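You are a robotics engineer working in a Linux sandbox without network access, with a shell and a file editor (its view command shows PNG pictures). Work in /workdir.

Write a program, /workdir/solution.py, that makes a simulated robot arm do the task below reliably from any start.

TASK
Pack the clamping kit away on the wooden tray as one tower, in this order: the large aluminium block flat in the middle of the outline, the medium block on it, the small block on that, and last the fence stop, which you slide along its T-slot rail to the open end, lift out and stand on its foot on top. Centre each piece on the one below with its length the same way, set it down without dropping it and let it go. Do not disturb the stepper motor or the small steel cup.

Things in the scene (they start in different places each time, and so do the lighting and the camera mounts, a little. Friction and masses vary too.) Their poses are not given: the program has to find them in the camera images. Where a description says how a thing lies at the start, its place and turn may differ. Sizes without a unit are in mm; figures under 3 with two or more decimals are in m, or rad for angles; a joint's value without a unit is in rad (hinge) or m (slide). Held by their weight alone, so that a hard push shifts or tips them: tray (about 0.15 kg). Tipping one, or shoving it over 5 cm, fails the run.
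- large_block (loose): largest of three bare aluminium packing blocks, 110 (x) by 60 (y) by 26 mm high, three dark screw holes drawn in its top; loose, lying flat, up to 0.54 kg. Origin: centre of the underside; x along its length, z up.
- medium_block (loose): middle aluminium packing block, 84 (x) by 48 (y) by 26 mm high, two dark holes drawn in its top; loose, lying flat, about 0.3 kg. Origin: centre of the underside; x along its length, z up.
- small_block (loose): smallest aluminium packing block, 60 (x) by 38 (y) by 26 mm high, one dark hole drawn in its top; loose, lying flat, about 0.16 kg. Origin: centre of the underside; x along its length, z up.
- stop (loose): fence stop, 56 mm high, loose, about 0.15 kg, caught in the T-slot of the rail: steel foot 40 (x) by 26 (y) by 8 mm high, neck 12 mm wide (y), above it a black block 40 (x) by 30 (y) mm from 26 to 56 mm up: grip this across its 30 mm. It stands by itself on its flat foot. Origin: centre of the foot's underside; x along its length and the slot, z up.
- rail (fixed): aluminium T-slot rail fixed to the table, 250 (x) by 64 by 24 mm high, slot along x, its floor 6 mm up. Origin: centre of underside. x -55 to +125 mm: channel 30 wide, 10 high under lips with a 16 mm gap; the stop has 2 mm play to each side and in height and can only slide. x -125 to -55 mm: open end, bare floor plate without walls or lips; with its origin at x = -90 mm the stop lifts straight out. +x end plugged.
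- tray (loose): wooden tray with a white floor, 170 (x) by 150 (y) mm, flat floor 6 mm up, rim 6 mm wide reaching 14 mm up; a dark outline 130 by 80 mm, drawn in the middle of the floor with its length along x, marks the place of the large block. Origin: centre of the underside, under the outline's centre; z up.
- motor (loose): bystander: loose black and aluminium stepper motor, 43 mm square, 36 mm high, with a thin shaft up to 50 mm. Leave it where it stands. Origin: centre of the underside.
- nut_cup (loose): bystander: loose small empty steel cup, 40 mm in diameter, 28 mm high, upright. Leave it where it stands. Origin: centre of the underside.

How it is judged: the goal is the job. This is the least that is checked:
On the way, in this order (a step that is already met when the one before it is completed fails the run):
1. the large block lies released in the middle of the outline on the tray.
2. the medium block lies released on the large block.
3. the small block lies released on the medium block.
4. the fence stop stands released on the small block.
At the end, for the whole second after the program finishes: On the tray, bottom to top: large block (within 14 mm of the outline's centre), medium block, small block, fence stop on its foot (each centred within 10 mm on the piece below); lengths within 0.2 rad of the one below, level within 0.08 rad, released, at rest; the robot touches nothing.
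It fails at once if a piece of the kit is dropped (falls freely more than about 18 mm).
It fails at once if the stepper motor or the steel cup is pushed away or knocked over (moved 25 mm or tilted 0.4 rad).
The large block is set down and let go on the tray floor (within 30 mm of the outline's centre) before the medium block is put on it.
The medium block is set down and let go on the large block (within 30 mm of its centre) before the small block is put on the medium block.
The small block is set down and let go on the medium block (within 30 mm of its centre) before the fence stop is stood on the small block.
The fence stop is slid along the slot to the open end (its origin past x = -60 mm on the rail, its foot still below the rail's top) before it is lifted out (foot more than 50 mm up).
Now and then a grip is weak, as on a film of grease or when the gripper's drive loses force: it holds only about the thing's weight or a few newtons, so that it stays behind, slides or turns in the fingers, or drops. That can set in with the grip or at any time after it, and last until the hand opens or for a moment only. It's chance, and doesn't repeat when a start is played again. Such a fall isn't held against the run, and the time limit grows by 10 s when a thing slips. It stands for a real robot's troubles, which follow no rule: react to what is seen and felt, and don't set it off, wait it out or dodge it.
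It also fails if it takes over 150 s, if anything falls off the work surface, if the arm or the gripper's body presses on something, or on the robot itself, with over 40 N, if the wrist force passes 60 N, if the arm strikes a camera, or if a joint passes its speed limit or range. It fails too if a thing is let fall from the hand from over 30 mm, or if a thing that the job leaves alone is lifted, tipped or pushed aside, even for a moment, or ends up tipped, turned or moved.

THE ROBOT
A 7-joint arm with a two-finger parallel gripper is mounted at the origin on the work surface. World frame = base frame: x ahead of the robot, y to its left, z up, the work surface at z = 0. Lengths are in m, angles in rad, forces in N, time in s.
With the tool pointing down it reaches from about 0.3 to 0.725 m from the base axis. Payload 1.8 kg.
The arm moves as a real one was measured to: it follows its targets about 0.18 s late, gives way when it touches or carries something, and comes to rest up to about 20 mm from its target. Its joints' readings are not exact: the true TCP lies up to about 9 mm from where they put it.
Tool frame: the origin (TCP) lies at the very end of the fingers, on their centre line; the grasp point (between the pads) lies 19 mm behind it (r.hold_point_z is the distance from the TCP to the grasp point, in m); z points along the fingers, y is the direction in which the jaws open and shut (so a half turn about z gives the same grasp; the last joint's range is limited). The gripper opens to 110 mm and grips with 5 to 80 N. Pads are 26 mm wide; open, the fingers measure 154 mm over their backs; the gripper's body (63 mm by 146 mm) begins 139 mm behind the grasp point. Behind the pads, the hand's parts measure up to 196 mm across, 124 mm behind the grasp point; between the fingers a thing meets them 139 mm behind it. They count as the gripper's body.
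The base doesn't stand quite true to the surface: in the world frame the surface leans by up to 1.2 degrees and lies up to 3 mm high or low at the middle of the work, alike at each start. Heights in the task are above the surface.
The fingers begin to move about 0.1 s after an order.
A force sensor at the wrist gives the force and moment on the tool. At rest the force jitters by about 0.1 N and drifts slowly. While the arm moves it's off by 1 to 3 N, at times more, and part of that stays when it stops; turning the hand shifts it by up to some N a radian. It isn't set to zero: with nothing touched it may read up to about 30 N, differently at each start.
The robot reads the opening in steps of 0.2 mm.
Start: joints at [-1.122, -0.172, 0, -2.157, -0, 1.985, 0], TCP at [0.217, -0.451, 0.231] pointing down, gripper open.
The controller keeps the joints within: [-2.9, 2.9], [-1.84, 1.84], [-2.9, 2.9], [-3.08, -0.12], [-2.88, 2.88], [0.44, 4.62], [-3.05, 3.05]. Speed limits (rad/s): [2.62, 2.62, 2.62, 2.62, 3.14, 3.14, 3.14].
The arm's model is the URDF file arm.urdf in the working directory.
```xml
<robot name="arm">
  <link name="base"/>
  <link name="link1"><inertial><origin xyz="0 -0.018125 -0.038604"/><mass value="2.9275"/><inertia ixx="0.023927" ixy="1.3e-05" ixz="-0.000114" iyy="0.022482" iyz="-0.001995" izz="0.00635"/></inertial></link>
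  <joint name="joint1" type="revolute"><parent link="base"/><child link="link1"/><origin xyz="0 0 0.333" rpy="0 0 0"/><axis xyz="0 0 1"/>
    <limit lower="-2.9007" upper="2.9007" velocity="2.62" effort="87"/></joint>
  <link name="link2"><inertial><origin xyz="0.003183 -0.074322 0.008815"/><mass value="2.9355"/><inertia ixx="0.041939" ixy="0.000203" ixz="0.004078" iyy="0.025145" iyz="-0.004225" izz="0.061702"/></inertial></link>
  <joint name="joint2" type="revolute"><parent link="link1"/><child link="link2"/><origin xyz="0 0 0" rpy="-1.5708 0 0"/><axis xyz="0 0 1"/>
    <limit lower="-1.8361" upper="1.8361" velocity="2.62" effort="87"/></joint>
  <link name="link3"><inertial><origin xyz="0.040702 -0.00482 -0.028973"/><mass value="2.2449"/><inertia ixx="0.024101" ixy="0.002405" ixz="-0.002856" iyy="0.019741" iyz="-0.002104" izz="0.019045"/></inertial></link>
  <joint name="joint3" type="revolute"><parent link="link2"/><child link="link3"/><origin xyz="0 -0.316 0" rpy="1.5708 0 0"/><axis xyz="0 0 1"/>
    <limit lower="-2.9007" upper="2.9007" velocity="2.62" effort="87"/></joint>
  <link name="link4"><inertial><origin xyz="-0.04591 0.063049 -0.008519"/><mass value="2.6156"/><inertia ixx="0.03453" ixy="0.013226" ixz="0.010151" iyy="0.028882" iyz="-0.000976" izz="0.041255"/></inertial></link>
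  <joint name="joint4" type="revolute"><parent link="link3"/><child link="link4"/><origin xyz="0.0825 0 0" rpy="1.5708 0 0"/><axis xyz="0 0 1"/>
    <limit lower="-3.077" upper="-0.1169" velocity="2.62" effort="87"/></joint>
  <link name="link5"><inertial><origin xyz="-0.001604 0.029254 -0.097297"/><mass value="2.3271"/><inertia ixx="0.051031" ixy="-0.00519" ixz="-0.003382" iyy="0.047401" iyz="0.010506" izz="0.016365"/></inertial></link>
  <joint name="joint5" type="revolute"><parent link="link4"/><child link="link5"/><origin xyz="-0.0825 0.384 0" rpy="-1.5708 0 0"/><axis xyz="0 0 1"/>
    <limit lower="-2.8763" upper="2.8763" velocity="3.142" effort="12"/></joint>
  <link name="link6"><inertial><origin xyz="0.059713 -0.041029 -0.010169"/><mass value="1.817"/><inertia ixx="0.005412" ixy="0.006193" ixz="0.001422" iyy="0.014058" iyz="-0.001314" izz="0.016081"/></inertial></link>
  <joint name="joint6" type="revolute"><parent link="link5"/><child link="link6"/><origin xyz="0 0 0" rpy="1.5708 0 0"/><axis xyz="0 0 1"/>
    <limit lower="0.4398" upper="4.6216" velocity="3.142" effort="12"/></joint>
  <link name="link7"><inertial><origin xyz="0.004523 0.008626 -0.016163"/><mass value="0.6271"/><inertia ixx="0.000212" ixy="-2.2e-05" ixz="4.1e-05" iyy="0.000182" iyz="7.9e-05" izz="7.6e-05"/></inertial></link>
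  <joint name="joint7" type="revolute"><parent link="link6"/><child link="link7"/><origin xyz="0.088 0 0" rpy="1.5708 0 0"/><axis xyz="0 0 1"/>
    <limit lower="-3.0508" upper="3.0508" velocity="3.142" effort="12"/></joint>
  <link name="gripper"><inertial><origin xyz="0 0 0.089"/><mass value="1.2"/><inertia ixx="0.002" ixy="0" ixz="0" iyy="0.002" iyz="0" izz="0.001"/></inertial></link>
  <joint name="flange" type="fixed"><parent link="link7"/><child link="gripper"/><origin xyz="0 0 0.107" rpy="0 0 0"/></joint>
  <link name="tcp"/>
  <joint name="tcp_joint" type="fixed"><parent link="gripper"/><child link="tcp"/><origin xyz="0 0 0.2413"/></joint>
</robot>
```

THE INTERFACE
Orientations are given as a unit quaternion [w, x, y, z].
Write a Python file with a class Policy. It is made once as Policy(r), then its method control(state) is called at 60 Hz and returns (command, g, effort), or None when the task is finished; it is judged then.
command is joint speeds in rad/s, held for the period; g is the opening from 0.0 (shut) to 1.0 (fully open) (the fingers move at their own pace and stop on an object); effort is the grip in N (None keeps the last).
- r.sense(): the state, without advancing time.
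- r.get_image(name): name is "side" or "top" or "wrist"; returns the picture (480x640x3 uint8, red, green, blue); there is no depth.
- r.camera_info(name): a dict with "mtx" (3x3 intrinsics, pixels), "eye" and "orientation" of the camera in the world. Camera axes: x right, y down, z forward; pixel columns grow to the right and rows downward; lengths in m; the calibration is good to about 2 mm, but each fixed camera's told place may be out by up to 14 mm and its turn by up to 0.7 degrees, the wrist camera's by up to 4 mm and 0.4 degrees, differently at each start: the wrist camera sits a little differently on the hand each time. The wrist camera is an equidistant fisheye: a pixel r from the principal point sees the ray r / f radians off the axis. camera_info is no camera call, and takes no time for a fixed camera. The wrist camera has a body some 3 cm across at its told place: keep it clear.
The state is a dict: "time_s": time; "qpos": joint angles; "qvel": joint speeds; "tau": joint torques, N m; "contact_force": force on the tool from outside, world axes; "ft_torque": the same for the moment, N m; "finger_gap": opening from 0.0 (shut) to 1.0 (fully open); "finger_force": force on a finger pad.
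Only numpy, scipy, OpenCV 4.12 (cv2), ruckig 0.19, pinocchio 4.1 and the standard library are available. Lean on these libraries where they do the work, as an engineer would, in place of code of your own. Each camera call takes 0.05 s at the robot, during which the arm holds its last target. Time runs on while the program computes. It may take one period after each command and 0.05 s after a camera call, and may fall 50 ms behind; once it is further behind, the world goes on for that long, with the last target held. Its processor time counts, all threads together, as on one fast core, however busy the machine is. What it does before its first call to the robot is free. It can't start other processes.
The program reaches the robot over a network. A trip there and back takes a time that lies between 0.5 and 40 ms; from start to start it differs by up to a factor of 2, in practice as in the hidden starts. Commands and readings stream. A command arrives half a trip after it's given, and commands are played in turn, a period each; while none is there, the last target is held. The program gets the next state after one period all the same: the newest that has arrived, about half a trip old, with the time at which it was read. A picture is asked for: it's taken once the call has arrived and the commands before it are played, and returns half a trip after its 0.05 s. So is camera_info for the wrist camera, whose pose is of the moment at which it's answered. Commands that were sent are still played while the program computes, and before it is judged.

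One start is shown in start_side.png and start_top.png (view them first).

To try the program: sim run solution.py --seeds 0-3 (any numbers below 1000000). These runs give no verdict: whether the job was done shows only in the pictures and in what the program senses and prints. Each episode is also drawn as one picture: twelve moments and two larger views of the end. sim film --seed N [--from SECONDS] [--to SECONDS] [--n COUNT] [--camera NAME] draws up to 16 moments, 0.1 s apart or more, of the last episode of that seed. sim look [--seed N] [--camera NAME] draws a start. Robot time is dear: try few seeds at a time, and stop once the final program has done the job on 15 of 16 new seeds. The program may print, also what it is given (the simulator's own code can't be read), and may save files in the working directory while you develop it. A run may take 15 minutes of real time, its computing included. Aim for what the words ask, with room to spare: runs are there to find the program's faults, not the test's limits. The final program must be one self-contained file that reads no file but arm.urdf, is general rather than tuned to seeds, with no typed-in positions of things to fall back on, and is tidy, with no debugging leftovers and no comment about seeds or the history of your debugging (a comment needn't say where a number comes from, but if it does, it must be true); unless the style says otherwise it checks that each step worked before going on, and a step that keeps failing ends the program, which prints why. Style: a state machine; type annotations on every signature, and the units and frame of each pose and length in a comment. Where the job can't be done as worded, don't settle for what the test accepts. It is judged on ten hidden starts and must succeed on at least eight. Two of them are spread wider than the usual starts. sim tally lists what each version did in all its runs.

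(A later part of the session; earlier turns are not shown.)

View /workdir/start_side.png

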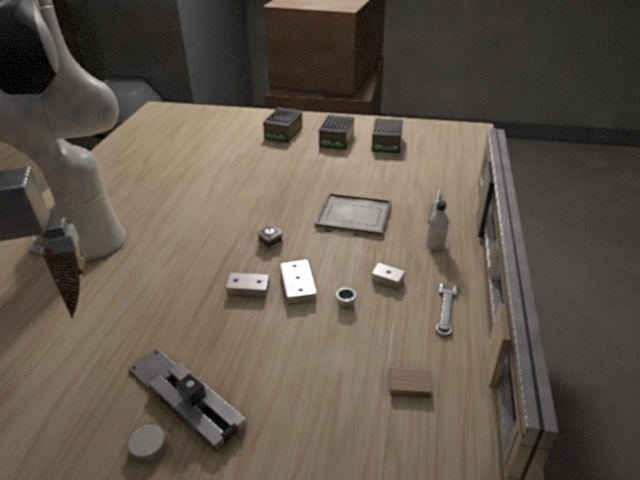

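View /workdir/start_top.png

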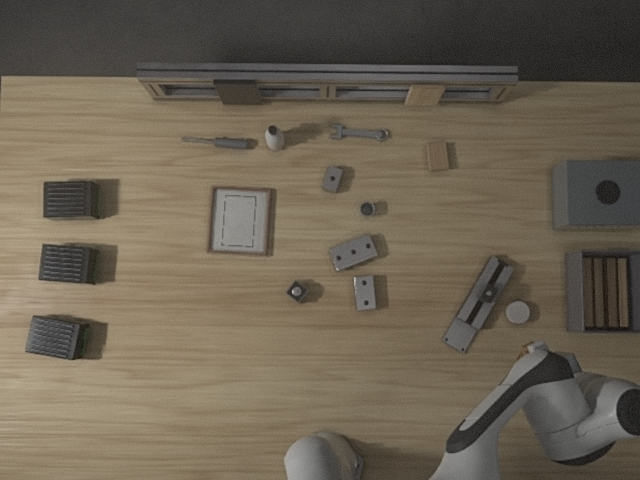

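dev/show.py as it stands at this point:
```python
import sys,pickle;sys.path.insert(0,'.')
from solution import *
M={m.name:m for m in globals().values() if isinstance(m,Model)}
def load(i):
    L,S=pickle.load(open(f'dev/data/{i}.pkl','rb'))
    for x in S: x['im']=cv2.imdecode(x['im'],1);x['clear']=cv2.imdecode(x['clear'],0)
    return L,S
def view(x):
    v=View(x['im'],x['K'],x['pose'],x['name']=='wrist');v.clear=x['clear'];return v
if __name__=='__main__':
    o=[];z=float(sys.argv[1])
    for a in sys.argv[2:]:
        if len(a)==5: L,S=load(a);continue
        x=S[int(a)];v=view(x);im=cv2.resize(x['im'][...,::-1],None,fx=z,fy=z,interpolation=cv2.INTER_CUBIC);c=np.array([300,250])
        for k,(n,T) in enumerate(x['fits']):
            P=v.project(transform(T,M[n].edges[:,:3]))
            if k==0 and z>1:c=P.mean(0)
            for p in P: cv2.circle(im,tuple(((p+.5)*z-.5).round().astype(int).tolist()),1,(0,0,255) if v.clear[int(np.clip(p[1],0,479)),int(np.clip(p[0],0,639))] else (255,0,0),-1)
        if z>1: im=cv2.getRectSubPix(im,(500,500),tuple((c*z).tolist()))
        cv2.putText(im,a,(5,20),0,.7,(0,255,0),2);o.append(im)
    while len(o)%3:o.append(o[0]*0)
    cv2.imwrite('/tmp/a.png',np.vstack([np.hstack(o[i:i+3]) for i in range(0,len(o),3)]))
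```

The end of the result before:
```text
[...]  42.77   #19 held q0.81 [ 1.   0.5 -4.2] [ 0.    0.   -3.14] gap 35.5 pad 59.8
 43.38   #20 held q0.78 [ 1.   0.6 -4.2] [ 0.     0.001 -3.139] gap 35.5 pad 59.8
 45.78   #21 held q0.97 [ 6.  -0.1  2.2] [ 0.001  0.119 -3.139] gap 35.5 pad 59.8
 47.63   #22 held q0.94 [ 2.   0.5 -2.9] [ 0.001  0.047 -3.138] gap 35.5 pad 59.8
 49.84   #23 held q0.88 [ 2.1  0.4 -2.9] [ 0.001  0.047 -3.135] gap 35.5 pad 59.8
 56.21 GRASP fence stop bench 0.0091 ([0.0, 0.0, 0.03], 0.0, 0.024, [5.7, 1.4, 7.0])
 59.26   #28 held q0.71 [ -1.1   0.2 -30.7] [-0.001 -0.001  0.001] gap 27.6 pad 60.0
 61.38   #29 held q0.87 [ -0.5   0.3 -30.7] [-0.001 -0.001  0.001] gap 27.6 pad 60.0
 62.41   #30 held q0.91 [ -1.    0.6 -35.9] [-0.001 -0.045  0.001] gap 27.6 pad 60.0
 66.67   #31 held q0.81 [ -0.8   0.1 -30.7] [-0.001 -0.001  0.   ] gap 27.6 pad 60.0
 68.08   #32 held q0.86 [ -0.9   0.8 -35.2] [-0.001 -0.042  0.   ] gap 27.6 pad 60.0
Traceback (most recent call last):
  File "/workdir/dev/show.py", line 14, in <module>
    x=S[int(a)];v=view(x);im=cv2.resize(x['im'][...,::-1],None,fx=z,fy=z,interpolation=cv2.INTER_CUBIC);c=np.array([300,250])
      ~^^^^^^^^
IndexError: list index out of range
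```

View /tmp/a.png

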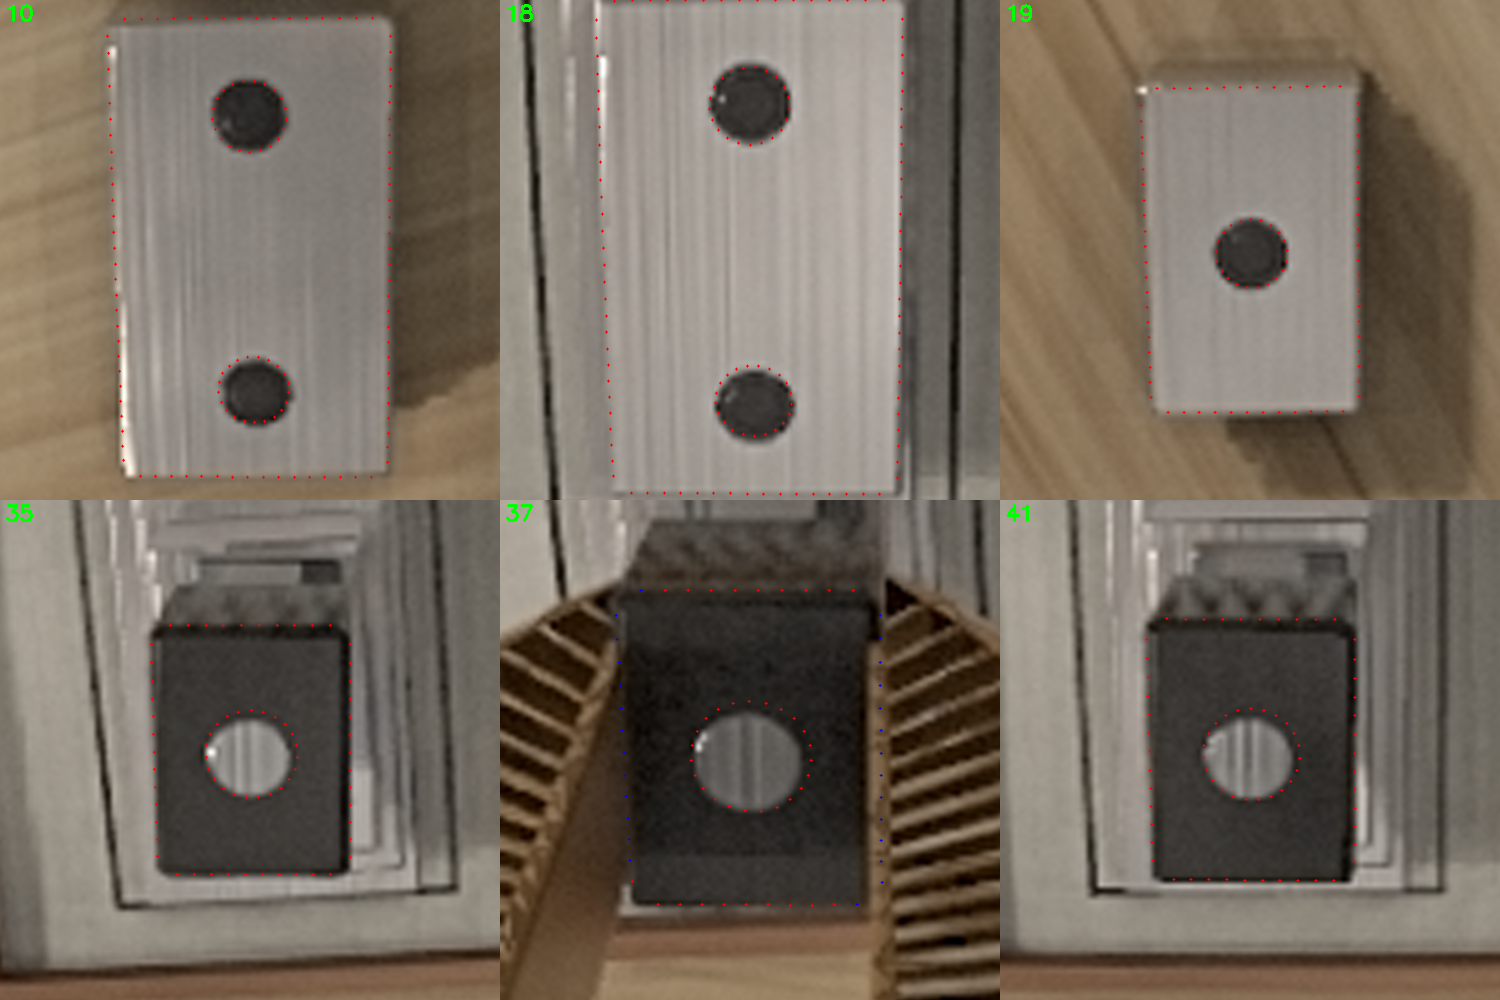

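```bash
cd /workdir; python3 dev/show.py 3 20269 8 9 15 16 22 23 17480 24 25 26
python3 - <<'E'
import sys,time;sys.path.insert(0,'dev');sys.path.insert(0,'.')
from show import *
np.set_printoptions(precision=1,suppress=True,linewidth=200)
L,S=load('20269')
for a,b in((7,11.2),(16,20.1)):
  for r in L[(L[:,0]>a)&(L[:,0]<b)][::8]: print('%.2f'%r[0],r[2:5]*1e3,(r[7:10]-r[2:5])*1e3,r[10:13],'%.1f %.1f'%(r[13]*1e3,r[14]),(r[15:22]-r[22:29])*1e3)
np.set_printoptions(precision=3)
for id in('20269','17480','27801','48685'):
  L,S=load(id);print(id,S[1]['K'][0,0],S[1]['K'][:2,2])
  for i in range(1,10):
    x=S[i];x['clear'][:400]=np.maximum(x['clear'][:400],x['state']=='CARRY');v=view(x)
    for n,T in x['fits'] or S[i-1]['fits']:
        q,T=fit_pose(v,M[n],T,(.01,.01,.01,.02,.02,.1));c=np.linalg.inv(x['hand'])@v.pose
        print(i,x['state'],n,'%.2f'%q,T[:3,3]*1e3,'cam',c[:3,3]*1e3,'inhand',(np.linalg.inv(x['hand'])@T)[:3,3]*1e3,pin.rpy.matrixToRpy(T[:3,:3]))
E
```

View /tmp/a.png

```text
7.02 [577.5 104.8  43.1] [0.9 0.5 0.7] [  2.5 -10.6  -5.4] 80.0 0.0 [ 1.3  0.  -0.6  1.8  0.  -0.2  4. ]
7.15 [577.5 104.8  43.1] [1.1 0.4 1.1] [  2.  -10.4  -5.6] 80.0 0.0 [ 1.1 -0.8 -0.7  1.7  0.  -0.2  2.9]
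7.40 [577.5 104.8  43.1] [0.7 0.1 0.9] [  2.1 -10.9  -5.6] 80.0 0.0 [ 0.6 -0.8 -0.7  1.   0.  -0.2  0.8]
7.53 [576.8 105.2  40.5] [ 1.  -0.3  3.1] [  2.1 -10.8  -5.1] 80.0 0.0 [ 0.5 -1.1 -0.7  1.   0.  -1.4  0.9]
7.67 [576.1 105.4  38.1] [ 0.1 -0.9  1.9] [  2.  -11.7  -6. ] 80.0 0.0 [-0.6 -1.7 -0.6  0.9 -0.  -3.7  0.2]
7.80 [576.1 105.4  38.1] [-0.4 -1.   0.2] [  2.3 -10.6  -5.2] 80.0 0.0 [-0.8 -0.8 -0.7 -0.2  0.  -1.9 -0.2]
7.93 [576.1 105.4  38.1] [-0.3 -1.   0.2] [  2.4 -10.6  -5.3] 80.0 0.0 [-0.8 -0.8 -0.6 -0.2  0.  -1.7 -0.2]
8.07 [576.1 105.4  38.1] [-0.2 -1.   0.2] [  2.3 -10.4  -5.4] 80.0 0.0 [-0.8 -0.8 -0.7 -0.2  0.  -1.5 -0.2]
8.20 [576.1 105.4  38.1] [-0.2 -1.   0.3] [  2.4 -10.4  -5.4] 80.0 0.0 [-0.8 -0.8 -0.7 -0.2  0.  -1.3 -0.2]
8.33 [576.1 105.4  38.1] [-0.2 -0.9  0.3] [  2.4 -10.6  -5.3] 80.0 0.0 [-0.8 -0.8 -0.7 -0.2  0.  -1.3 -0.2]
8.47 [576.1 105.4  38.1] [-0.1 -0.9  0.3] [  2.4 -10.6  -5.4] 80.0 0.0 [-0.8 -0.8 -0.6 -0.2  0.  -1.2 -0.2]
8.60 [576.1 105.4  37.6] [-0.1 -0.9  0.8] [  2.3 -10.5  -5.3] 80.0 0.0 [-0.8 -0.8 -0.7 -0.2  0.  -1.1 -0.2]
8.73 [576.1 105.4  31.7] [ 0.2 -0.9  5.3] [  2.6 -10.8  -4.8] 80.0 0.0 [-0.8 -1.3 -0.7  0.6  0.  -1.8 -0.2]
8.87 [576.1 105.4  23.7] [ 0.8 -0.8  5.6] [  1.7 -11.2  -5.4] 80.0 0.0 [-0.8 -0.1 -0.6  1.4  0.  -0.6 -0.2]
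9.00 [576.1 105.4  15.7] [ 0.5 -0.6  4.7] [  1.9 -10.9  -6.3] 80.0 0.0 [-0.5  1.2 -0.7  0.7  0.   1.1 -0.2]
9.13 [576.1 105.4   8.7] [ 0.3 -0.5  3.5] [  1.7 -10.6  -5.1] 80.0 0.0 [-0.3  1.3 -0.6  0.6  0.   0.7 -0.2]
9.27 [576.1 105.4   7.6] [ 0.4 -0.4 -0.1] [  1.6 -10.4  -4.6] 80.0 1.4 [-0.3  1.4 -0.5  1.3  0.   0.1 -0.2]
9.40 [576.1 105.4   5.8] [ 1.1 -0.2  2.9] [  2.3 -10.3  -5.5] 80.0 0.0 [-0.3 -1.6 -0.4  1.3 -0.  -0.8 -0.2]
9.53 [576.1 105.4   3.2] [ 0.9 -0.1  3.8] [  0.5 -10.8  -0.1] 80.0 3.1 [-0.2 -3.3 -0.3  1.   0.  -2.1 -0.2]
9.67 [576.1 105.4   2.5] [ 0.9 -0.1  4.4] [  0.7 -10.8  -0.2] 80.0 2.9 [-0.2 -7.7 -0.3  1.3  0.  -6.9 -0.2]
9.80 [576.1 105.4   7.1] [ 1.  -0.2 -0.1] [  0.7 -10.9  -0.3] 80.0 2.3 [-0.2 -8.  -0.3  1.2  0.  -6.9 -0.2]
9.93 [576.1 105.4  10. ] [ 1.1 -0.1 -2.6] [  0.9 -10.6  -2.8] 80.0 1.3 [-0.2  1.7 -0.3  0.3  0.   4.2 -0.2]
10.07 [576.1 105.4  11. ] [ 0.4 -0.1 -2.6] [  2.4 -10.5  -5.1] 80.0 0.0 [-0.2  4.8 -0.2 -0.2 -0.   5.9 -0.2]
10.20 [576.1 105.4  11. ] [-0.2  0.1 -2.6] [  2.4 -10.6  -5.3] 80.0 0.0 [ 0.2  5.  -0.  -0.3  0.   4.6 -0.2]
10.33 [576.1 105.4  11. ] [-0.3  0.1 -2.5] [  2.5 -10.8  -5.7] 80.0 0.0 [ 0.3  4.6  0.  -0.3 -0.   4.1 -0.2]
10.47 [576.1 105.4  11. ] [-0.3  0.1 -1.7] [  2.4 -10.6  -5.5] 80.0 0.0 [ 0.3  3.2  0.  -0.3  0.   2.8 -0.2]
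10.60 [576.1 105.4  11. ] [-0.2  0.2 -0.7] [  2.8 -10.5  -5.7] 80.0 0.0 [ 0.3  1.1 -0.  -0.3  0.   1.2 -0.2]
10.73 [576.1 105.4  11. ] [0.1 0.2 0.2] [  2.3 -10.6  -5.6] 80.0 0.0 [ 0.3 -0.4 -0.  -0.3  0.   0.6 -0.2]
10.87 [576.1 105.4  11. ] [0.1 0.3 0.2] [  2.2 -10.7  -6.2] 57.3 59.9 [ 0.4 -0.4  0.1 -0.2 -0.2  0.3 -0.2]
11.00 [576.1 105.4  11. ] [0.1 0.3 0.2] [  2.5 -10.7  -6.3] 57.3 59.9 [ 0.4 -0.4  0.1 -0.3 -0.2  0.3 -0.2]
11.18 [576.1 105.4  13. ] [ 0.1  0.2 -1.8] [  2.6 -10.6  -6.3] 57.3 59.9 [ 0.4 -0.2  0.1 -0.3 -0.2  0.5 -0.2]
16.01 [634.9 336.9  37.4] [ 0.6  0.6 -1.3] [  2.1 -11.3 -10.4] 57.3 59.9 [-0.1  4.3  0.5  3.9 -0.2  0.4  0.1]
16.14 [634.9 336.9  37.4] [ 0.6  0.5 -1.2] [  2.1 -11.5 -10.6] 57.3 59.9 [-0.1  4.   0.5  3.7 -0.2  0.4  0.1]
16.27 [634.9 336.9  37.4] [ 0.5  0.5 -0.7] [  2.4 -11.3 -10.4] 57.3 59.9 [-0.2  2.8  0.5  2.8 -0.2  0.4  0.1]
16.52 [634.9 336.9  37.1] [0.2 0.3 0.4] [  2.1 -11.4 -10.4] 57.3 59.9 [-0.2  0.2  0.5  0.5 -0.2  0.4  0.1]
16.65 [634.9 336.9  32.8] [-0.3  0.1  4.3] [  2.6 -11.2  -9.4] 57.3 59.9 [-0.2 -1.7  0.5 -0.1 -0.3 -1.9  0.1]
16.78 [634.9 336.9  29.4] [-2.1 -0.9  3.9] [  2.3 -11.3 -11.1] 57.3 59.9 [-0.1 -5.9  0.5 -2.  -0.2 -8.8  0.1]
16.92 [634.9 336.9  28.9] [-2.1 -0.9  3.1] [  2.8 -11.4 -10. ] 57.3 59.9 [-0.2 -5.9  0.5 -1.6 -0.2 -9.3  0.1]
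17.05 [634.9 336.9  26.3] [-1.3 -0.4  4.5] [  2.6 -11.3  -9.9] 57.3 59.9 [-0.1 -5.6  0.5 -1.  -0.2 -7.3  0.1]
17.18 [634.9 336.9  23.6] [-0.6 -0.1  3.3] [  2.8 -10.7 -10.4] 57.3 59.9 [-0.1 -2.8  0.5 -0.  -0.2 -4.   0.1]
17.32 [634.9 336.9  21. ] [-0.1  0.2  1.8] [  3.  -11.7 -10.9] 57.3 59.9 [-0.1  0.2  0.5  0.9 -0.2 -1.2  0.1]
17.45 [634.9 336.9  18.3] [-0.1  0.2  1.2] [  1.5 -11.7  -6.1] 57.3 59.9 [-0.1  0.6  0.5 -0.5 -0.2  1.3  0.1]
17.58 [634.9 336.9  15.6] [0.4 0.4 3.9] [  2.6 -11.5  -8. ] 57.3 59.9 [-0.1 -3.2  0.5  0.1 -0.2 -1.5  0.1]
17.72 [634.9 336.9  13. ] [0.8 0.7 6.4] [  2.2 -11.2  -6.9] 57.3 59.9 [-0.1 -6.6  0.5  0.9 -0.3 -4.3  0.1]
17.85 [634.9 336.9  11.7] [1.4 1.  7.5] [  1.8 -11.5  -4.2] 57.3 59.9 [ -0.1 -10.1   0.5   0.9  -0.3  -5.6   0.1]
17.98 [634.9 336.9  19.2] [1.5 1.1 0. ] [  1.8 -11.5  -4.5] 57.3 59.9 [ -0.1 -10.6   0.5   0.9  -0.2  -5.7   0.1]
18.12 [634.9 336.9  19.2] [1.6 1.1 0.2] [  3.1 -11.1  -5.6] 62.3 0.0 [-0.2 -0.   0.5 -1.1 -0.2  7.2  0.1]
18.25 [634.9 336.9  19.2] [1.6 1.1 0.4] [  2.7 -11.5  -5.2] 78.8 0.0 [-0.1 -0.1  0.5 -0.5 -0.2  6.   0.1]
18.38 [634.9 336.9  19.2] [1.1 0.8 0.9] [  2.6 -11.4  -5.4] 80.0 0.0 [-0.2 -0.6  0.5  0.4 -0.2  2.7  0.1]
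18.52 [634.9 336.9  20.5] [0.4 0.5 0. ] [  2.4 -11.3  -5.1] 80.0 0.0 [-0.1 -1.7  0.5  0.4 -0.2 -0.4  0.1]
18.65 [634.9 336.9  31.4] [ 0.2  0.4 -9.1] [  2.5 -11.3  -7.7] 80.0 0.0 [-0.1  1.   0.5 -0.6 -0.2  2.9  0.2]
18.78 [634.9 336.9  50.2] [  0.1   0.3 -13.8] [  0.9 -10.1  -5.5] 80.0 0.0 [-0.1  2.6  0.5 -0.4 -0.2  3.5  0.1]
18.92 [634.9 336.9  65.3] [ 0.3  0.3 -8.1] [  2.5 -11.6  -4.9] 80.0 0.0 [-0.1  0.3  0.4  1.  -0.2 -0.   0.1]
19.05 [634.9 336.9  69.1] [-0.   0.1  1.2] [  1.7 -11.6  -4.6] 80.0 0.0 [-0.1 -3.2  0.4  1.2 -0.2 -3.8  0.1]
19.18 [634.9 336.9  69.7] [-0.3 -0.1  0.3] [  1.9 -11.7  -6.1] 80.0 0.0 [-0.1 -1.8  0.3 -0.8 -0.2 -1.2  0.2]
19.32 [634.9 336.9  77.6] [-0.1 -0.1 -7.5] [  3.  -11.7  -6.8] 80.0 0.0 [-0.1  0.9  0.2 -1.2 -0.2  1.9  0.1]
19.45 [634.9 336.9  96.7] [  0.3   0.1 -16.4] [  2.7 -12.   -6.8] 80.0 0.0 [-0.1  4.5  0.2 -2.1 -0.2  6.9  0.1]
19.58 [634.9 336.9 116.7] [  0.2   0.1 -15.1] [  2.4 -12.1  -6.1] 80.0 0.0 [-0.1  3.6  0.2 -2.3 -0.2  6.1  0.1]
19.72 [634.9 336.9 126.5] [-0.1 -0.  -5.2] [  1.8 -11.8  -3.9] 80.0 0.0 [-0.1  0.7  0.2 -0.7 -0.2  1.   0.1]
19.85 [634.9 336.9 127.4] [-0.2 -0.1  0.4] [  2.8 -11.4  -4.7] 80.0 0.0 [-0.1 -0.6  0.2  0.5 -0.2 -1.6  0.1]
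19.98 [634.9 336.9 127.4] [-0.8 -0.5 -0.5] [  2.3 -11.5  -6.1] 84.8 0.0 [-0.1 -0.3  0.2 -1.3 -0.3 -1.3  0.1]
20269 371.64829954431775 [319.365 241.669]
1 CALIBRATE large block 0.88 [578.738 109.752   1.29 ] cam [ 83.049 -15.621 221.193] inhand [  28.542    5.033 -136.955] [-0.027 -0.014  0.666]
2 CALIBRATE large block 0.94 [570.289 103.823  -3.446] cam [ 82.914 -15.875 221.029] inhand [ -10.739   -0.973 -143.645] [0.002 0.03  0.665]
3 APPROACH large block 0.94 [576.832 104.301  -2.214] cam [ 87.629 -19.865 221.093] inhand [   4.822   -3.427 -117.706] [-0.005  0.027  0.668]
4 GRASP large block 0.91 [576.32  105.09   -0.068] cam [ 87.552 -19.841 221.018] inhand [ -1.701   1.361 -44.193] [-0.015  0.016  0.674]
5 GRASP large block 0.93 [576.79  105.1     8.067] cam [ 87.619 -19.824 228.063] inhand [ 0.107 -0.839 -3.157] [-0.021  0.011  0.675]
6 LIFT large block 0.94 [577.455 104.999  23.584] cam [ 87.571 -19.811 227.996] inhand [-0.205 -0.931 -3.548] [-0.027  0.014  0.674]
7 CARRY large block 0.88 [512.626 344.004  81.088] cam [ 87.615 -19.845 228.067] inhand [-0.505 -0.119 -4.22 ] [ 0.014  0.02  -0.085]
7 CARRY tray 1.00 [634.632 336.336  11.895] cam [ 87.615 -19.845 228.067] inhand [121.791   1.938 -73.296] [0.019 0.027 3.069]
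8 PLACE large block 0.95 [636.474 336.579  35.981] cam [ 87.532 -19.901 228.248] inhand [ 1.187 -0.654 -0.984] [ 0.    -0.008 -0.066]
9 VERIFY large block 0.81 [642.386 336.833  21.976] cam [ 87.619 -19.85  228.073] inhand [   8.429    1.121 -104.877] [ 0.02  -0.052 -0.071]
17480 371.64829954431775 [319.365 241.669]
1 CALIBRATE large block 0.88 [542.663 -87.504   1.565] cam [ 83.052 -15.705 221.134] inhand [   0.644   -1.572 -137.426] [-0.044 -0.003  1.068]
2 CALIBRATE large block 0.89 [540.246 -92.864  -1.599] cam [ 82.914 -15.484 221.115] inhand [  -7.451   -1.292 -141.116] [-0.012  0.028  1.067]
3 APPROACH large block 0.89 [543.523 -90.276  -1.099] cam [ 86.123 -17.343 221.097] inhand [   2.821   -2.192 -117.931] [-0.017  0.027  1.069]
4 GRASP large block 0.89 [543.08  -88.739  -0.336] cam [ 86.327 -17.268 221.059] inhand [ -0.047   1.649 -45.931] [-0.023  0.02   1.071]
5 GRASP large block 0.83 [543.463 -86.783   9.689] cam [ 86.122 -17.355 227.491] inhand [ 1.463  0.13  -1.148] [0.001 0.009 1.07 ]
6 LIFT large block 0.82 [543.478 -87.582   8.542] cam [ 86.129 -17.35  227.569] inhand [  0.777  -0.26  -14.437] [-0.009  0.016  1.068]
7 SEARCH large block 0.98 [545.482 -90.759   7.578] cam [ 86.119 -17.375 227.493] inhand [  82.979   -2.206 -158.892] [-0.012  0.012  1.069]
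8 APPROACH large block 0.91 [546.177 -91.348   7.858] cam [ 85.827 -17.538 227.504] inhand [  -2.324   -0.353 -113.975] [-0.108  0.026  1.07 ]
9 GRASP large block 0.90 [545.741 -89.175   8.862] cam [ 86.12  -17.294 227.429] inhand [  1.266   1.862 -44.163] [-0.107  0.017  1.071]
27801 371.64829954431775 [319.365 241.669]
1 CALIBRATE large block 0.93 [622.436  32.497   1.121] cam [ 83.061 -15.619 221.156] inhand [   5.51    21.539 -136.929] [-0.036  0.001  0.196]
2 CALIBRATE large block 0.92 [620.312  26.07   -0.512] cam [ 82.999 -15.686 221.027] inhand [  -4.162   -8.205 -140.801] [ 0.003 -0.021  0.197]
3 APPROACH large block 0.94 [625.671  29.381  -0.444] cam [ 88.816 -14.141 221.167] inhand [   2.498    2.275 -115.166] [ 0.006 -0.026  0.197]
4 GRASP large block 0.91 [625.5    31.428   2.73 ] cam [ 88.81  -13.865 221.065] inhand [ -4.057   2.554 -40.384] [ 0.011 -0.036  0.2  ]
5 GRASP large block 0.86 [625.325  31.863  10.147] cam [ 88.764 -14.159 228.064] inhand [-2.492  0.649 -1.664] [ 0.007 -0.04   0.201]
6 LIFT large block 0.83 [624.14   31.487  23.887] cam [ 88.694 -14.152 227.962] inhand [-4.501  0.505 -3.706] [-0.007 -0.005  0.2  ]
7 CARRY large block 0.78 [ 449.933 -350.386   82.528] cam [ 88.612 -14.553 228.057] inhand [-3.663  0.432 -2.984] [ 0.011 -0.02  -0.287]
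7 CARRY tray 1.00 [ 562.405 -398.067    7.602] cam [ 88.612 -14.553 228.057] inhand [117.988 -12.568 -77.613] [0.01  0.023 2.844]
8 PLACE large block 0.91 [ 565.021 -399.272   31.728] cam [ 88.777 -14.163 228.271] inhand [-2.375  0.402 -0.759] [-0.004 -0.036 -0.293]
9 VERIFY large block 0.88 [ 562.537 -400.821   11.154] cam [ 88.76  -14.179 228.068] inhand [  -3.051   -2.423 -111.527] [ 0.006  0.012 -0.301]
48685 371.64829954431775 [319.365 241.669]
1 CALIBRATE large block 1.00 [ 510.961 -108.449    1.741] cam [ 82.99  -15.698 221.45 ] inhand [   2.863   -4.738 -137.297] [-0.017 -0.002  0.575]
2 CALIBRATE large block 1.00 [ 508.993 -114.159    0.726] cam [ 83.042 -15.631 221.083] inhand [  -4.864   -4.606 -139.231] [-0.003 -0.007  0.577]
3 APPROACH large block 1.00 [ 512.945 -111.67     0.714] cam [ 87.512 -15.953 220.989] inhand [   3.766    0.247 -115.06 ] [-0.012 -0.007  0.577]
4 GRASP large block 0.98 [ 513.031 -110.984    1.559] cam [ 87.541 -16.008 221.075] inhand [  1.574  -0.339 -43.654] [-0.017 -0.007  0.58 ]
5 GRASP large block 0.87 [ 514.492 -110.958    4.045] cam [ 87.516 -16.021 221.058] inhand [ 2.053 -0.854 -5.783] [-0.008 -0.032  0.582]
6 LIFT large block 0.86 [ 511.294 -109.897   17.58 ] cam [ 87.492 -15.968 220.803] inhand [ 0.897 -0.375 -7.618] [ 0.002 -0.013  0.582]
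7 CARRY large block 0.85 [ 429.26  -374.795   79.611] cam [ 87.908 -15.66  221.257] inhand [ 1.077  0.364 -7.438] [ 0.021 -0.006  0.18 ]
7 CARRY tray 1.00 [ 547.014 -361.995    2.186] cam [ 87.908 -15.66  221.257] inhand [119.453  -7.662 -84.557] [-0.022 -0.024  0.185]
8 PLACE large block 0.95 [ 545.358 -361.809   23.804] cam [ 87.398 -16.061 220.958] inhand [ 0.572 -0.639 -7.359] [-0.002 -0.004  0.185]
9 VERIFY large block 0.96 [ 546.455 -363.536    8.375] cam [ 87.519 -16.028 221.07 ] inhand [   1.      -2.493 -108.252] [ 0.005 -0.027  0.179]
```

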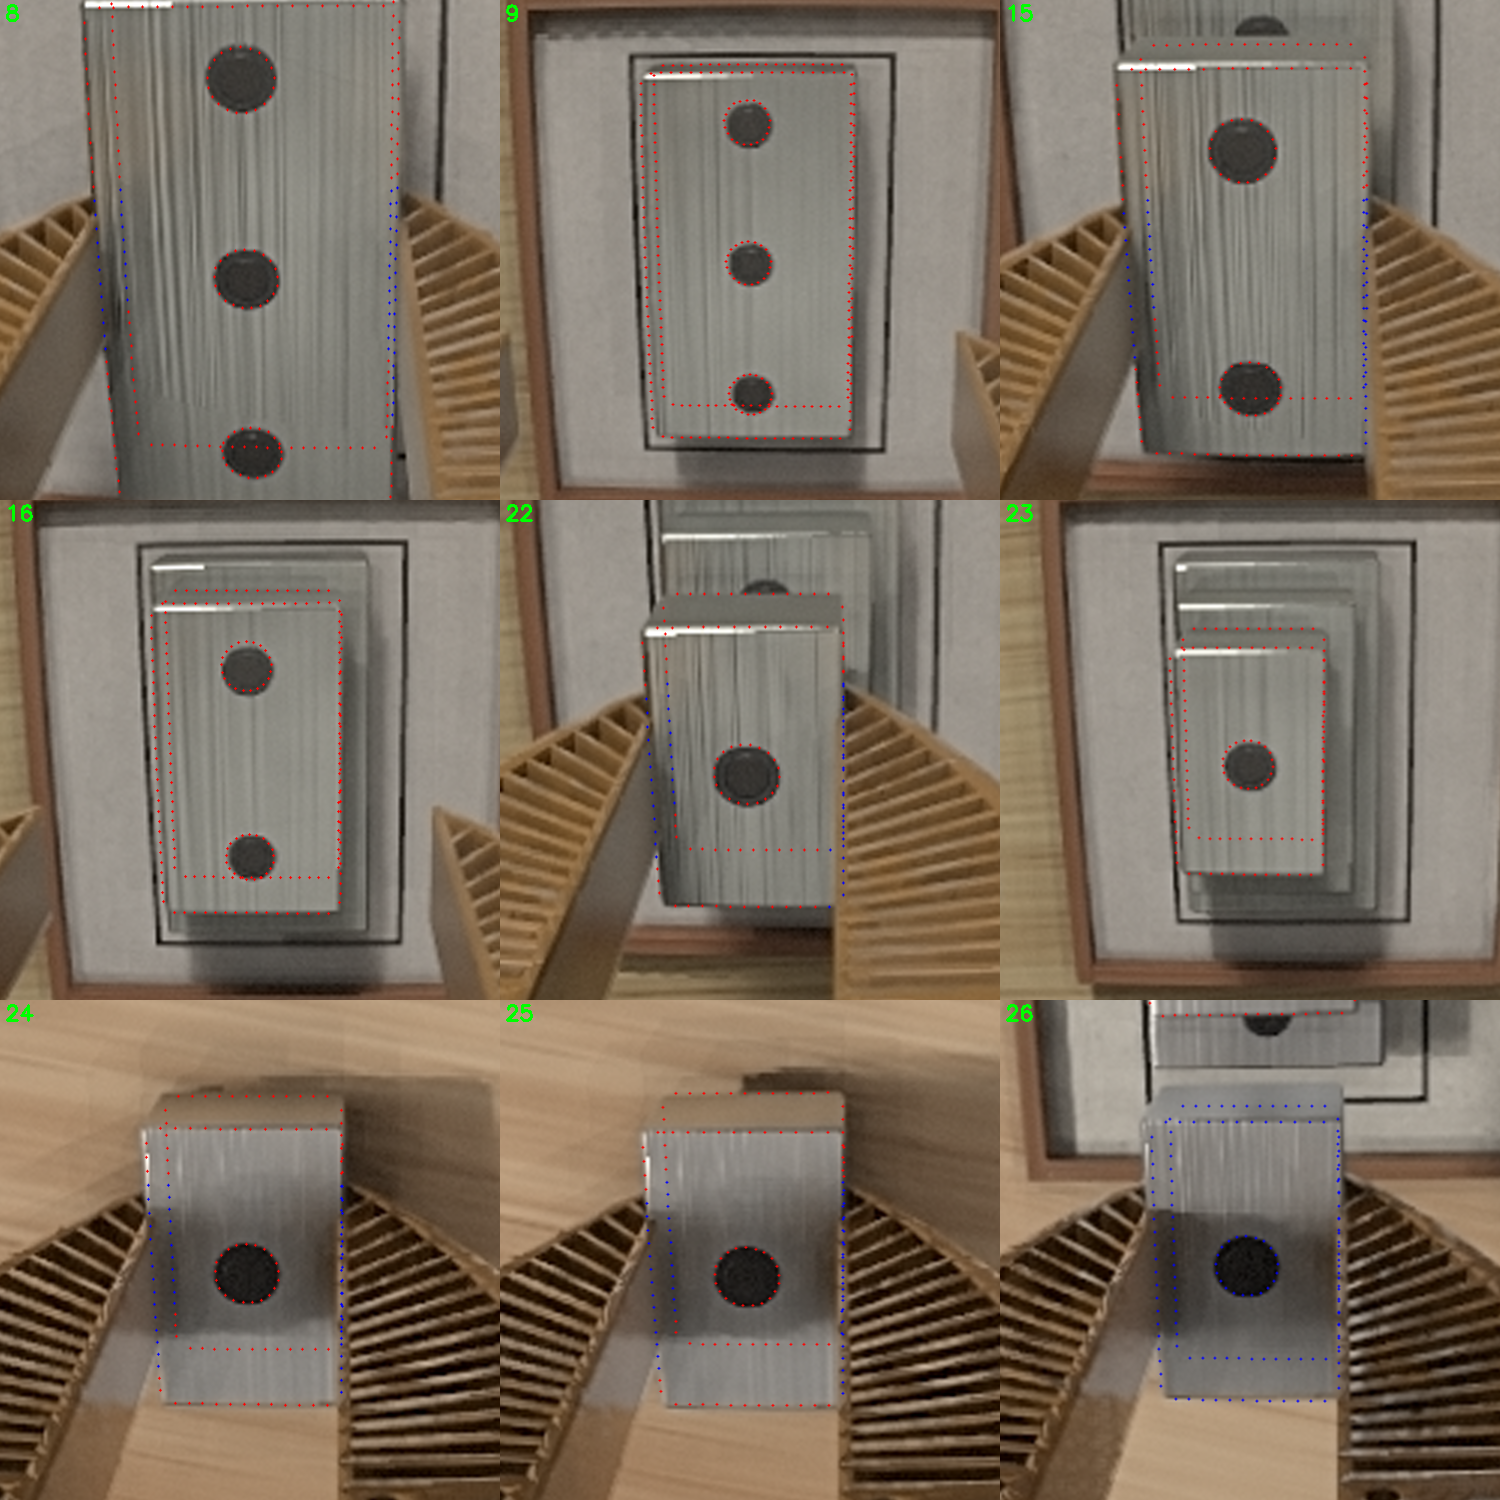

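```bash
cd /workdir; cat > dev/ba.py <<'E'
import sys;sys.path.insert(0,'dev');sys.path.insert(0,'.')
from show import *
from scipy.optimize import least_squares
np.set_printoptions(precision=2,suppress=True,linewidth=200)
def centre(v,m,T,hx):
    mm=Model('h',.01,.01,.026,circle_edges(hx,0,.026,.0064,DARK_TO_LIGHT),None)
    q,T2=fit_pose(v,mm,T,(.01,.01,.02,1e-5,1e-5,1e-5),(3.,2.,2.));return v.project(transform(T2,np.array([hx,0,.026])))
for id in('20269','17480','27801','48685'):
  L,S=load(id)
  for m,hx,lv in((LARGE,.0408,1),(MEDIUM,.0258,2)):
    obs=[]
    for i,x in enumerate(S):
        if x['name']=='wrist' and x['level']==lv and x['state'] in('CALIBRATE','APPROACH','GRASP'):
            if x['gap']<.06: break
            T=(x['fits'] or S[i-1]['fits'])[0][1];v=view(x);q,T=fit_pose(v,m,T,LYING);obs.append((v,[centre(v,m,T,s*hx) for s in(-1,1)],T))
    x=S[i];v=view(x);T=x['fits'][0][1];tz=x['hand'][2,3]-.004
    hand=x['hand'];ih=[centre(v,m,T,s*hx) for s in(-1,1)]
    if m is LARGE: cam0=np.linalg.inv(S[3]['hand'])@S[3]['pose']
    vv=View(x['im'],x['K'],hand@cam0,True)
    def pitch(v,px,z):
        P=[]
        for p in px:
            u=(p-v.matrix[:2,2])/v.matrix[0,0];r=np.linalg.norm(u);d=v.pose[:3,:3]@np.r_[u/r*np.sin(r),np.cos(r)];P.append(v.pose[:3,3]+d*(z-v.pose[2,3])/d[2])
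        return np.linalg.norm(P[0]-P[1])/2*1e3
    print(id,m.name,'touch %.1f'%(tz*1e3),[(round(o[0].pose[2,3]-tz-.026,3),round(pitch(o[0],o[1],tz+.026),2)) for o in obs],(round(v.pose[2,3]-tz-.026,3),round(pitch(v,ih,tz+.026),2)))
    d=np.array([o[0].pose[2,3]-tz-.026 for o in obs]+[v.pose[2,3]-tz-.026]);p=np.array([pitch(o[0],o[1],tz+.026) for o in obs]+[pitch(v,ih,tz+.026)])
E
python3 dev/ba.py | sed 's/np.float64//g'
```

```text
20269 large block touch 7.2 [((0.326), (40.09)), ((0.328), (39.96)), ((0.303), (39.92)), ((0.232), (39.81))] ((0.206), (41.2))
20269 medium block touch 4.8 [((0.325), (25.5)), ((0.241), (25.73))] ((0.206), (25.83))
17480 large block touch 6.8 [((0.327), (40.08)), ((0.328), (40.14)), ((0.305), (40.11)), ((0.234), (40.07))] ((0.206), (41.38))
17480 medium block touch 6.5 [((0.32), (25.56)), ((0.245), (25.67))] ((0.206), (25.77))
27801 large block touch 7.8 [((0.325), (39.88)), ((0.328), (39.64)), ((0.302), (39.5)), ((0.231), (39.36))] ((0.206), (40.65))
27801 medium block touch 8.4 [((0.316), (25.37)), ((0.241), (25.47))] ((0.206), (25.56))
48685 large block touch 5.8 [((0.329), (40.26)), ((0.329), (40.11)), ((0.305), (40.02)), ((0.234), (40.06))] ((0.199), (40.03))
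48685 medium block touch 7.5 [((0.305), (25.01)), ((0.235), (24.99))] ((0.199), (25.0))
```

```bash
cd /workdir; cat > dev/ba2.py <<'E'
import sys;sys.path.insert(0,'dev');sys.path.insert(0,'.')
from show import *
from scipy.optimize import least_squares
np.set_printoptions(precision=2,suppress=True,linewidth=200)
mm=Model('h',.01,.01,0,circle_edges(0,0,0,.0064,DARK_TO_LIGHT),None)
for id in('48685','20269','17480','27801'):
  L,S=load(id);pts=[];own=[];first={}
  for lv,m,hs in((1,LARGE,(-.0408,0,.0408)),(2,MEDIUM,(-.0258,.0258)),(3,SMALL,(0,))):
    i=[i for i,x in enumerate(S) if x['state']=='APPROACH' and x['level']==lv][0];T=S[i]['fits'][0][1]
    j=[j for j,x in enumerate(S) if x['gap']<.06 and x['level']==lv][0]
    for h in hs: pts.append(transform(T,np.array([h,0,.026])));own.append((j,S[j]['hand'][2,3]+.022))
  cam0=np.linalg.inv(S[1]['hand'])@S[1]['pose'];obs=[]
  for i,x in enumerate(S):
    if x['name']!='wrist' or i>max(o[0] for o in own):continue
    v=view(x)
    for k,p in enumerate(pts):
        if i>own[k][0]:continue
        px=v.project(p)
        if not(15<px[0]<625 and 15<px[1]<400):continue
        q,T=max((fit_pose(v,mm,make_pose(p+(a,b,0)),(.01,.01,.005,1e-5,1e-5,1e-5),(4.,3.,2.)) for a in(-.004,0,.004) for b in(-.004,0,.004)),key=lambda f:f[0])
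        if q>.9: obs.append((x['hand'],k,v.project(T[:3,3])))
  K=S[1]['K'];vv=view(S[1]);pts=np.array(pts)
  def res(x):
    r=[];C=cam0@pin.SE3(pin.exp3(x[3:6]),np.zeros(3)).homogeneous;C[:3,3]+=x[:3]
    vv.matrix=K.copy();vv.matrix[0,0]=vv.matrix[1,1]=K[0,0]*(1+x[6]);P=pts+x[7:].reshape(-1,3)
    for H,k,px in obs: vv.pose=H@C;r+=list(vv.project(P[k])-px)
    return np.r_[r,x[:3]/.008,x[3:6]/.01]
  o=least_squares(res,np.zeros(7+pts.size),loss='soft_l1',x_scale=.001);x=o.x;P=pts+x[7:].reshape(-1,3)
  print(id,len(obs),'rms',np.std(o.fun).round(2),'t',x[:3]*1e3,'r deg',np.degrees(x[3:6]),'f%',x[6]*100,'pitch',np.linalg.norm(P[0]-P[2])*500,np.linalg.norm(P[3]-P[4])*500,'z-touch',(P[:,2]-[o[1] for o in own])*1e3)
E
python3 dev/ba2.py
```

```text
48685 30 rms 0.42 t [ 2.66 -1.35  0.17] r deg [-0.11 -0.14  0.06] f% -2.692257022241006 pitch 41.030554590916175 24.952889849698348 z-touch [  2.75   2.92   3.94  13.78  11.49 -25.65]
20269 34 rms 0.43 t [ 0.37 -6.71 -0.57] r deg [ 0.15 -0.58  0.12] f% -1.6093922136665888 pitch 40.2299456547131 25.457437491396377 z-touch [  2.71   4.04   5.43   1.36   3.44 -33.1 ]
17480 57 rms 0.72 t [ 0.25 -4.22 -1.48] r deg [-0.03 -0.65  0.26] f% -1.949126429660164 pitch 40.89351473371154 25.004706924193872 z-touch [ -0.38  -0.47   0.31   6.41   4.66 -31.41]
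27801 47 rms 0.62 t [ 3.98 -4.18 -1.48] r deg [-0.22 -1.11  0.09] f% -0.676665963893332 pitch 39.996359269028396 25.180250557173736 z-touch [ -0.6    0.33   1.98  -2.93  -2.62 -39.23]
```

```bash
cd /workdir; cat > dev/hyp.py <<'E'
import sys;sys.path.insert(0,'dev');sys.path.insert(0,'.')
from show import *
np.set_printoptions(precision=1,suppress=True,linewidth=200)
D=[]
for id in('48685','20269','17480','27801'):
  L,S=load(id);cam0=np.linalg.inv(S[1]['hand'])@S[1]['pose']
  def px(i,m):
    x=S[i];v=view(x);T=[f[1] for f in x['fits'] if f[0]==m.name] or [S[i-1]['fits'][0][1]]
    v.clear[:400]=np.maximum(v.clear[:400],m is TOWER[x['level']] and x['state']=='CARRY')
    if m is not TRAY:
      mm=Model('',m.length,m.width,m.top,m.edges[m.edges[:,5]==1],None);T=[fit_pose(v,mm,T[0],(.01,.01,.01,1e-4,1e-4,.02),(3.,2.,2.))[1]]
    return x['hand'],v.project(transform(T[0],np.array([0,0,m.top])))
  def idx(st,lv): return [i for i,x in enumerate(S) if x['state']==st and x['level']==lv]
  g=idx('GRASP',1)[1];d=dict(K=S[1]['K'],cam0=cam0,cal=[px(i,LARGE) for i in(1,2)],zb=S[g]['hand'][2,3]+.022,rows=[],id=id)
  for lv,m in((1,LARGE),(2,MEDIUM),(3,SMALL)):
    iv=idx('VERIFY',lv)[-1];ip=iv-1;r=L[(L[:,0]>S[ip]['t'])&(L[:,13]>S[ip]['gap']+.001)][0]
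    if lv==1: z0=r[9]-.004
    d['rows'].append((px(ip,m),r[7:10],px(iv,m),px(idx('CARRY',lv+1)[0],m),z0+.026*lv))
  D.append(d)
def hit(d,o,z,f,sh):
    H,p=o;C=d['cam0'].copy();C[:3,3]+=sh;C=H@C;K=d['K'];u=(p-K[:2,2])/(K[0,0]*f);r=np.linalg.norm(u);w=C[:3,:3]@np.r_[u/r*np.sin(r),np.cos(r)];return C[:3,3]+w*(z-C[2,3])/w[2]
for f,dz in((1,0),(1,.004),(.99,0),(.98,0),(.97,0)):
  print('f',f,dz)
  for d in D:
    sh=np.array([0,0,dz]);a,b=[hit(d,o,d['zb'],f,sh)[:2] for o in d['cal']];sh[:2]=np.linalg.solve(d['cal'][0][0][:2,:2]-d['cal'][1][0][:2,:2],b-a);out=[]
    for ih,hp,ve,lk,z in d['rows']:
        A=hit(d,ih,ih[0][2,3]+.022,f,sh);y=transform(np.linalg.inv(ih[0]),A)[1];A=A+hp-ih[0][:3,3];B=hit(d,ve,z,f,sh);C=hit(d,lk,z,f,sh);R=ih[0][:2,:2].T
        out+=[R@(B-A)[:2]*1e3,R@(C-A)[:2]*1e3,'|']
    print(' ',d['id'],sh*1e3,'y %.1f'%(y*1e3),*out)
E
python3 dev/hyp.py
```

```text
f 1 0
  48685 [0. 0. 0.] y -0.3 [-0.4 -1.3] [-0.1 -1. ] | [ 0.6 -1.1] [ 1.  -0.7] | [-0.6 -1.3] [-0.6 -1.5] |
  20269 [0. 0. 0.] y 2.9 [ 1.6 -1.3] [1.  0.3] | [ 1.4 -0.7] [1.1 0.6] | [ 1.7 -0.1] [1.9 0.6] |
  17480 [0. 0. 0.] y 1.4 [ 0.9 -1.9] [ 0.3 -0.1] | [ 2.1 -0.9] [1.6 0.5] | [ 2.7 -1.3] [ 2.5 -0.7] |
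  27801 [0. 0. 0.] y -1.5 [-0.2 -2.5] [-0.5 -1.5] | [ 0.8 -1.8] [ 0.5 -1. ] | [ 0.6 -1.4] [ 0.4 -1.8] |
f 1 0.004
  48685 [ 4.2 -0.4  4. ] y -0.4 [ 0.2 -1.4] [ 1.5 -1.1] | [ 1.1 -1.3] [ 2.7 -0.8] | [-0.3 -1.4] [ 1.1 -1.6] |
  20269 [ 3.7 -3.7  4. ] y -0.4 [ 2.2 -1.4] [2.6 0.2] | [ 1.9 -0.8] [2.6 0.5] | [ 2.2 -0.1] [3.5 0.6] |
  17480 [ 2.5 -1.2  4. ] y 0.5 [ 1.5 -2.1] [ 2.  -0.2] | [ 2.6 -1. ] [3.3 0.4] | [ 3.1 -1.4] [ 4.2 -0.8] |
  27801 [4.4 1.9 4. ] y 0.6 [ 0.5 -2.6] [ 1.3 -1.6] | [ 1.4 -1.9] [ 2.2 -1.1] | [ 1.1 -1.5] [ 2.  -1.9] |
f 0.99 0
  48685 [0. 0. 0.] y -0.1 [-0.1 -1.3] [ 0.9 -1. ] | [ 0.9 -1.2] [ 2.  -0.7] | [-0.5 -1.3] [ 0.5 -1.6] |
  20269 [0. 0. 0.] y 3.1 [ 1.9 -1.3] [2.  0.3] | [ 1.6 -0.7] [2.  0.6] | [ 1.9 -0.1] [2.9 0.7] |
  17480 [0. 0. 0.] y 1.6 [ 1.2 -1.9] [ 1.3 -0.1] | [ 2.4 -0.9] [2.6 0.5] | [ 2.9 -1.3] [ 3.5 -0.7] |
  27801 [0. 0. 0.] y -1.3 [ 0.1 -2.5] [ 0.6 -1.5] | [ 1.  -1.8] [ 1.4 -1. ] | [ 0.8 -1.4] [ 1.4 -1.8] |
f 0.98 0
  48685 [0. 0. 0.] y 0.0 [ 0.2 -1.4] [ 2. -1.] | [ 1.1 -1.2] [ 3.  -0.8] | [-0.3 -1.4] [ 1.6 -1.6] |
  20269 [0. 0. 0.] y 3.3 [ 2.3 -1.3] [3.  0.3] | [ 1.9 -0.7] [2.9 0.6] | [ 2.2 -0.1] [4.  0.7] |
  17480 [0. 0. 0.] y 1.8 [ 1.5 -2. ] [ 2.4 -0.1] | [ 2.6 -0.9] [3.6 0.5] | [ 3.1 -1.3] [ 4.6 -0.7] |
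  27801 [0. 0. 0.] y -1.2 [ 0.4 -2.5] [ 1.7 -1.6] | [ 1.3 -1.8] [ 2.4 -1. ] | [ 1.1 -1.4] [ 2.5 -1.9] |
f 0.97 0
  48685 [0. 0. 0.] y 0.2 [ 0.4 -1.4] [ 3. -1.] | [ 1.4 -1.2] [ 4.  -0.8] | [-0.1 -1.4] [ 2.7 -1.6] |
  20269 [0. 0. 0.] y 3.5 [ 2.6 -1.3] [4.  0.3] | [ 2.1 -0.7] [3.9 0.6] | [ 2.4 -0.1] [5.  0.7] |
  17480 [0. 0. 0.] y 2.0 [ 1.9 -2. ] [ 3.4 -0.1] | [ 2.9 -1. ] [4.6 0.5] | [ 3.3 -1.3] [ 5.7 -0.7] |
  27801 [0. 0. 0.] y -1.0 [ 0.8 -2.6] [ 2.8 -1.6] | [ 1.6 -1.9] [ 3.4 -1.1] | [ 1.3 -1.4] [ 3.6 -1.9] |
```

```bash
cd /workdir; cat > dev/dims2.py <<'E'
import sys;sys.path.insert(0,'dev');sys.path.insert(0,'.')
from show import *
np.set_printoptions(precision=2,suppress=True,linewidth=200)
R={}
for id in('48685','20269','17480','27801'):
  L,S=load(id);cam0=np.linalg.inv(S[1]['hand'])@S[1]['pose']
  def idx(st,lv): return [i for i,x in enumerate(S) if x['state']==st and x['level']==lv]
  ip=idx('VERIFY',1)[-1]-1;z0=L[(L[:,0]>S[ip]['t'])&(L[:,13]>S[ip]['gap']+.001)][0][9]-.004
  jobs=[(idx('CARRY',1)[0],TRAY,z0-.006)]
  for lv in(1,2,3,4):
    m=TOWER[lv];jobs+=[(idx('VERIFY',lv)[-1],m,z0+.026*(lv-1))]
    if lv<4: jobs+=[(idx('APPROACH',lv)[0],m,S[idx('GRASP',lv)[1]]['hand'][2,3]-.004),(idx('CARRY',lv+1)[0],m,z0+.026*(lv-1))]
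  for i,m,z in jobs:
    x=S[i];v=view(x);T=[f[1] for f in x['fits'] if f[0]==m.name][0]
    T=fit_pose(v,m,T,(.01,.01,.01,.003,.003,.1))[1];f,nn,c,vis=find_edges(v,m,T,2.)
    C=x['hand']@cam0;u=(f-x['K'][:2,2])/x['K'][0,0];r=np.linalg.norm(u,axis=1,keepdims=True);w=np.c_[u/r*np.sin(r),np.cos(r)]@C[:3,:3].T
    e=m.edges;P=C[:3,3]+w*((z+e[:,2]-C[2,3])/w[:,2])[:,None];P=transform(np.linalg.inv(T),P);P[c<.3]=np.nan
    n=len(rect_edges(.13 if m is TRAY else m.length,.08 if m is TRAY else m.width,0,0));k=np.arange(len(e))<n
    o=[np.nanmedian(P[k&(e[:,3+j]>.9),j])-np.nanmedian(P[k&(e[:,3+j]<-.9),j]) for j in(0,1)]
    h=np.where(~k&(e[:,5]<2))[0];cs=[]
    if len(h):
      for j in h.reshape({LARGE:3,MEDIUM:2}.get(m,1),-1):
        j=j[~np.isnan(P[j,0])];cs.append(np.linalg.lstsq(np.c_[e[j,3:5],np.ones(len(j))],(P[j,:2]*e[j,3:5]).sum(1))[0])
      o+=[(cs[-1][0]-cs[0][0])/2,np.mean([c[2] for c in cs])]
    R.setdefault(m.name,[]).append(np.array(o)*1e3)
for k,v in R.items(): print(k,np.nanmean(v,0),np.nanstd(v,0));print(np.array(v).T)
E
python3 -W ignore dev/dims2.py
```

```text
tray [128.28  78.12] [0.49 0.29]
[[128.58 128.88 128.03 127.61]
 [ 78.26  78.53  77.91  77.78]]
large block [107.89  58.84  39.88   6.23] [1.03 0.91 0.24 0.06]
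[[107.24 108.39    nan 108.02 108.17    nan 109.59 109.12    nan 107.27 106.09 107.08]
 [ 59.11  58.83  59.27  60.42  57.83  60.42  59.41  57.9   58.52  58.4   58.57  57.4 ]
 [ 40.02  40.08  40.14  39.69  39.94  40.2   39.55  40.13  39.88  39.56  39.55  39.78]
 [  6.22   6.27   6.29   6.17   6.27   6.33   6.1    6.25   6.21   6.22   6.17   6.22]]
medium block [81.79 46.88 24.92  6.25] [0.8  0.63 0.13 0.04]
[[81.17 82.11 81.83 82.47 80.98 83.37 81.47 82.82 81.21 80.41 82.19 81.48]
 [46.8  47.47 47.08 47.13 45.91 48.22 46.79 46.63 47.14 46.71 45.68 46.95]
 [25.04 25.04 25.11 24.81 24.99 25.09 24.73 25.   24.89 24.71 24.81 24.86]
 [ 6.27  6.2   6.3   6.25  6.27  6.34  6.18  6.23  6.25  6.23  6.21  6.25]]
small block [57.91 37.13  0.    6.33] [0.9  0.6  0.   0.06]
[[57.7  59.36 58.03 58.82 57.12 59.76 56.71 57.54 57.71 56.98 57.69 57.46]
 [36.75 36.45 37.   37.78 37.71 38.46 36.72 37.71 36.64 36.73 36.69 36.87]
 [ 0.    0.    0.    0.    0.    0.    0.    0.    0.    0.    0.    0.  ]
 [ 6.39  6.29  6.4   6.34  6.36  6.42  6.27  6.34  6.31  6.28  6.21  6.32]]
fence stop [39.17 29.4   0.    5.91] [0.3  0.22 0.   0.03]
[[39.46 39.42 38.7  39.09]
 [29.57 29.5  29.02 29.5 ]
 [ 0.    0.    0.    0.  ]
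 [ 5.9   5.88  5.95  5.89]]
```

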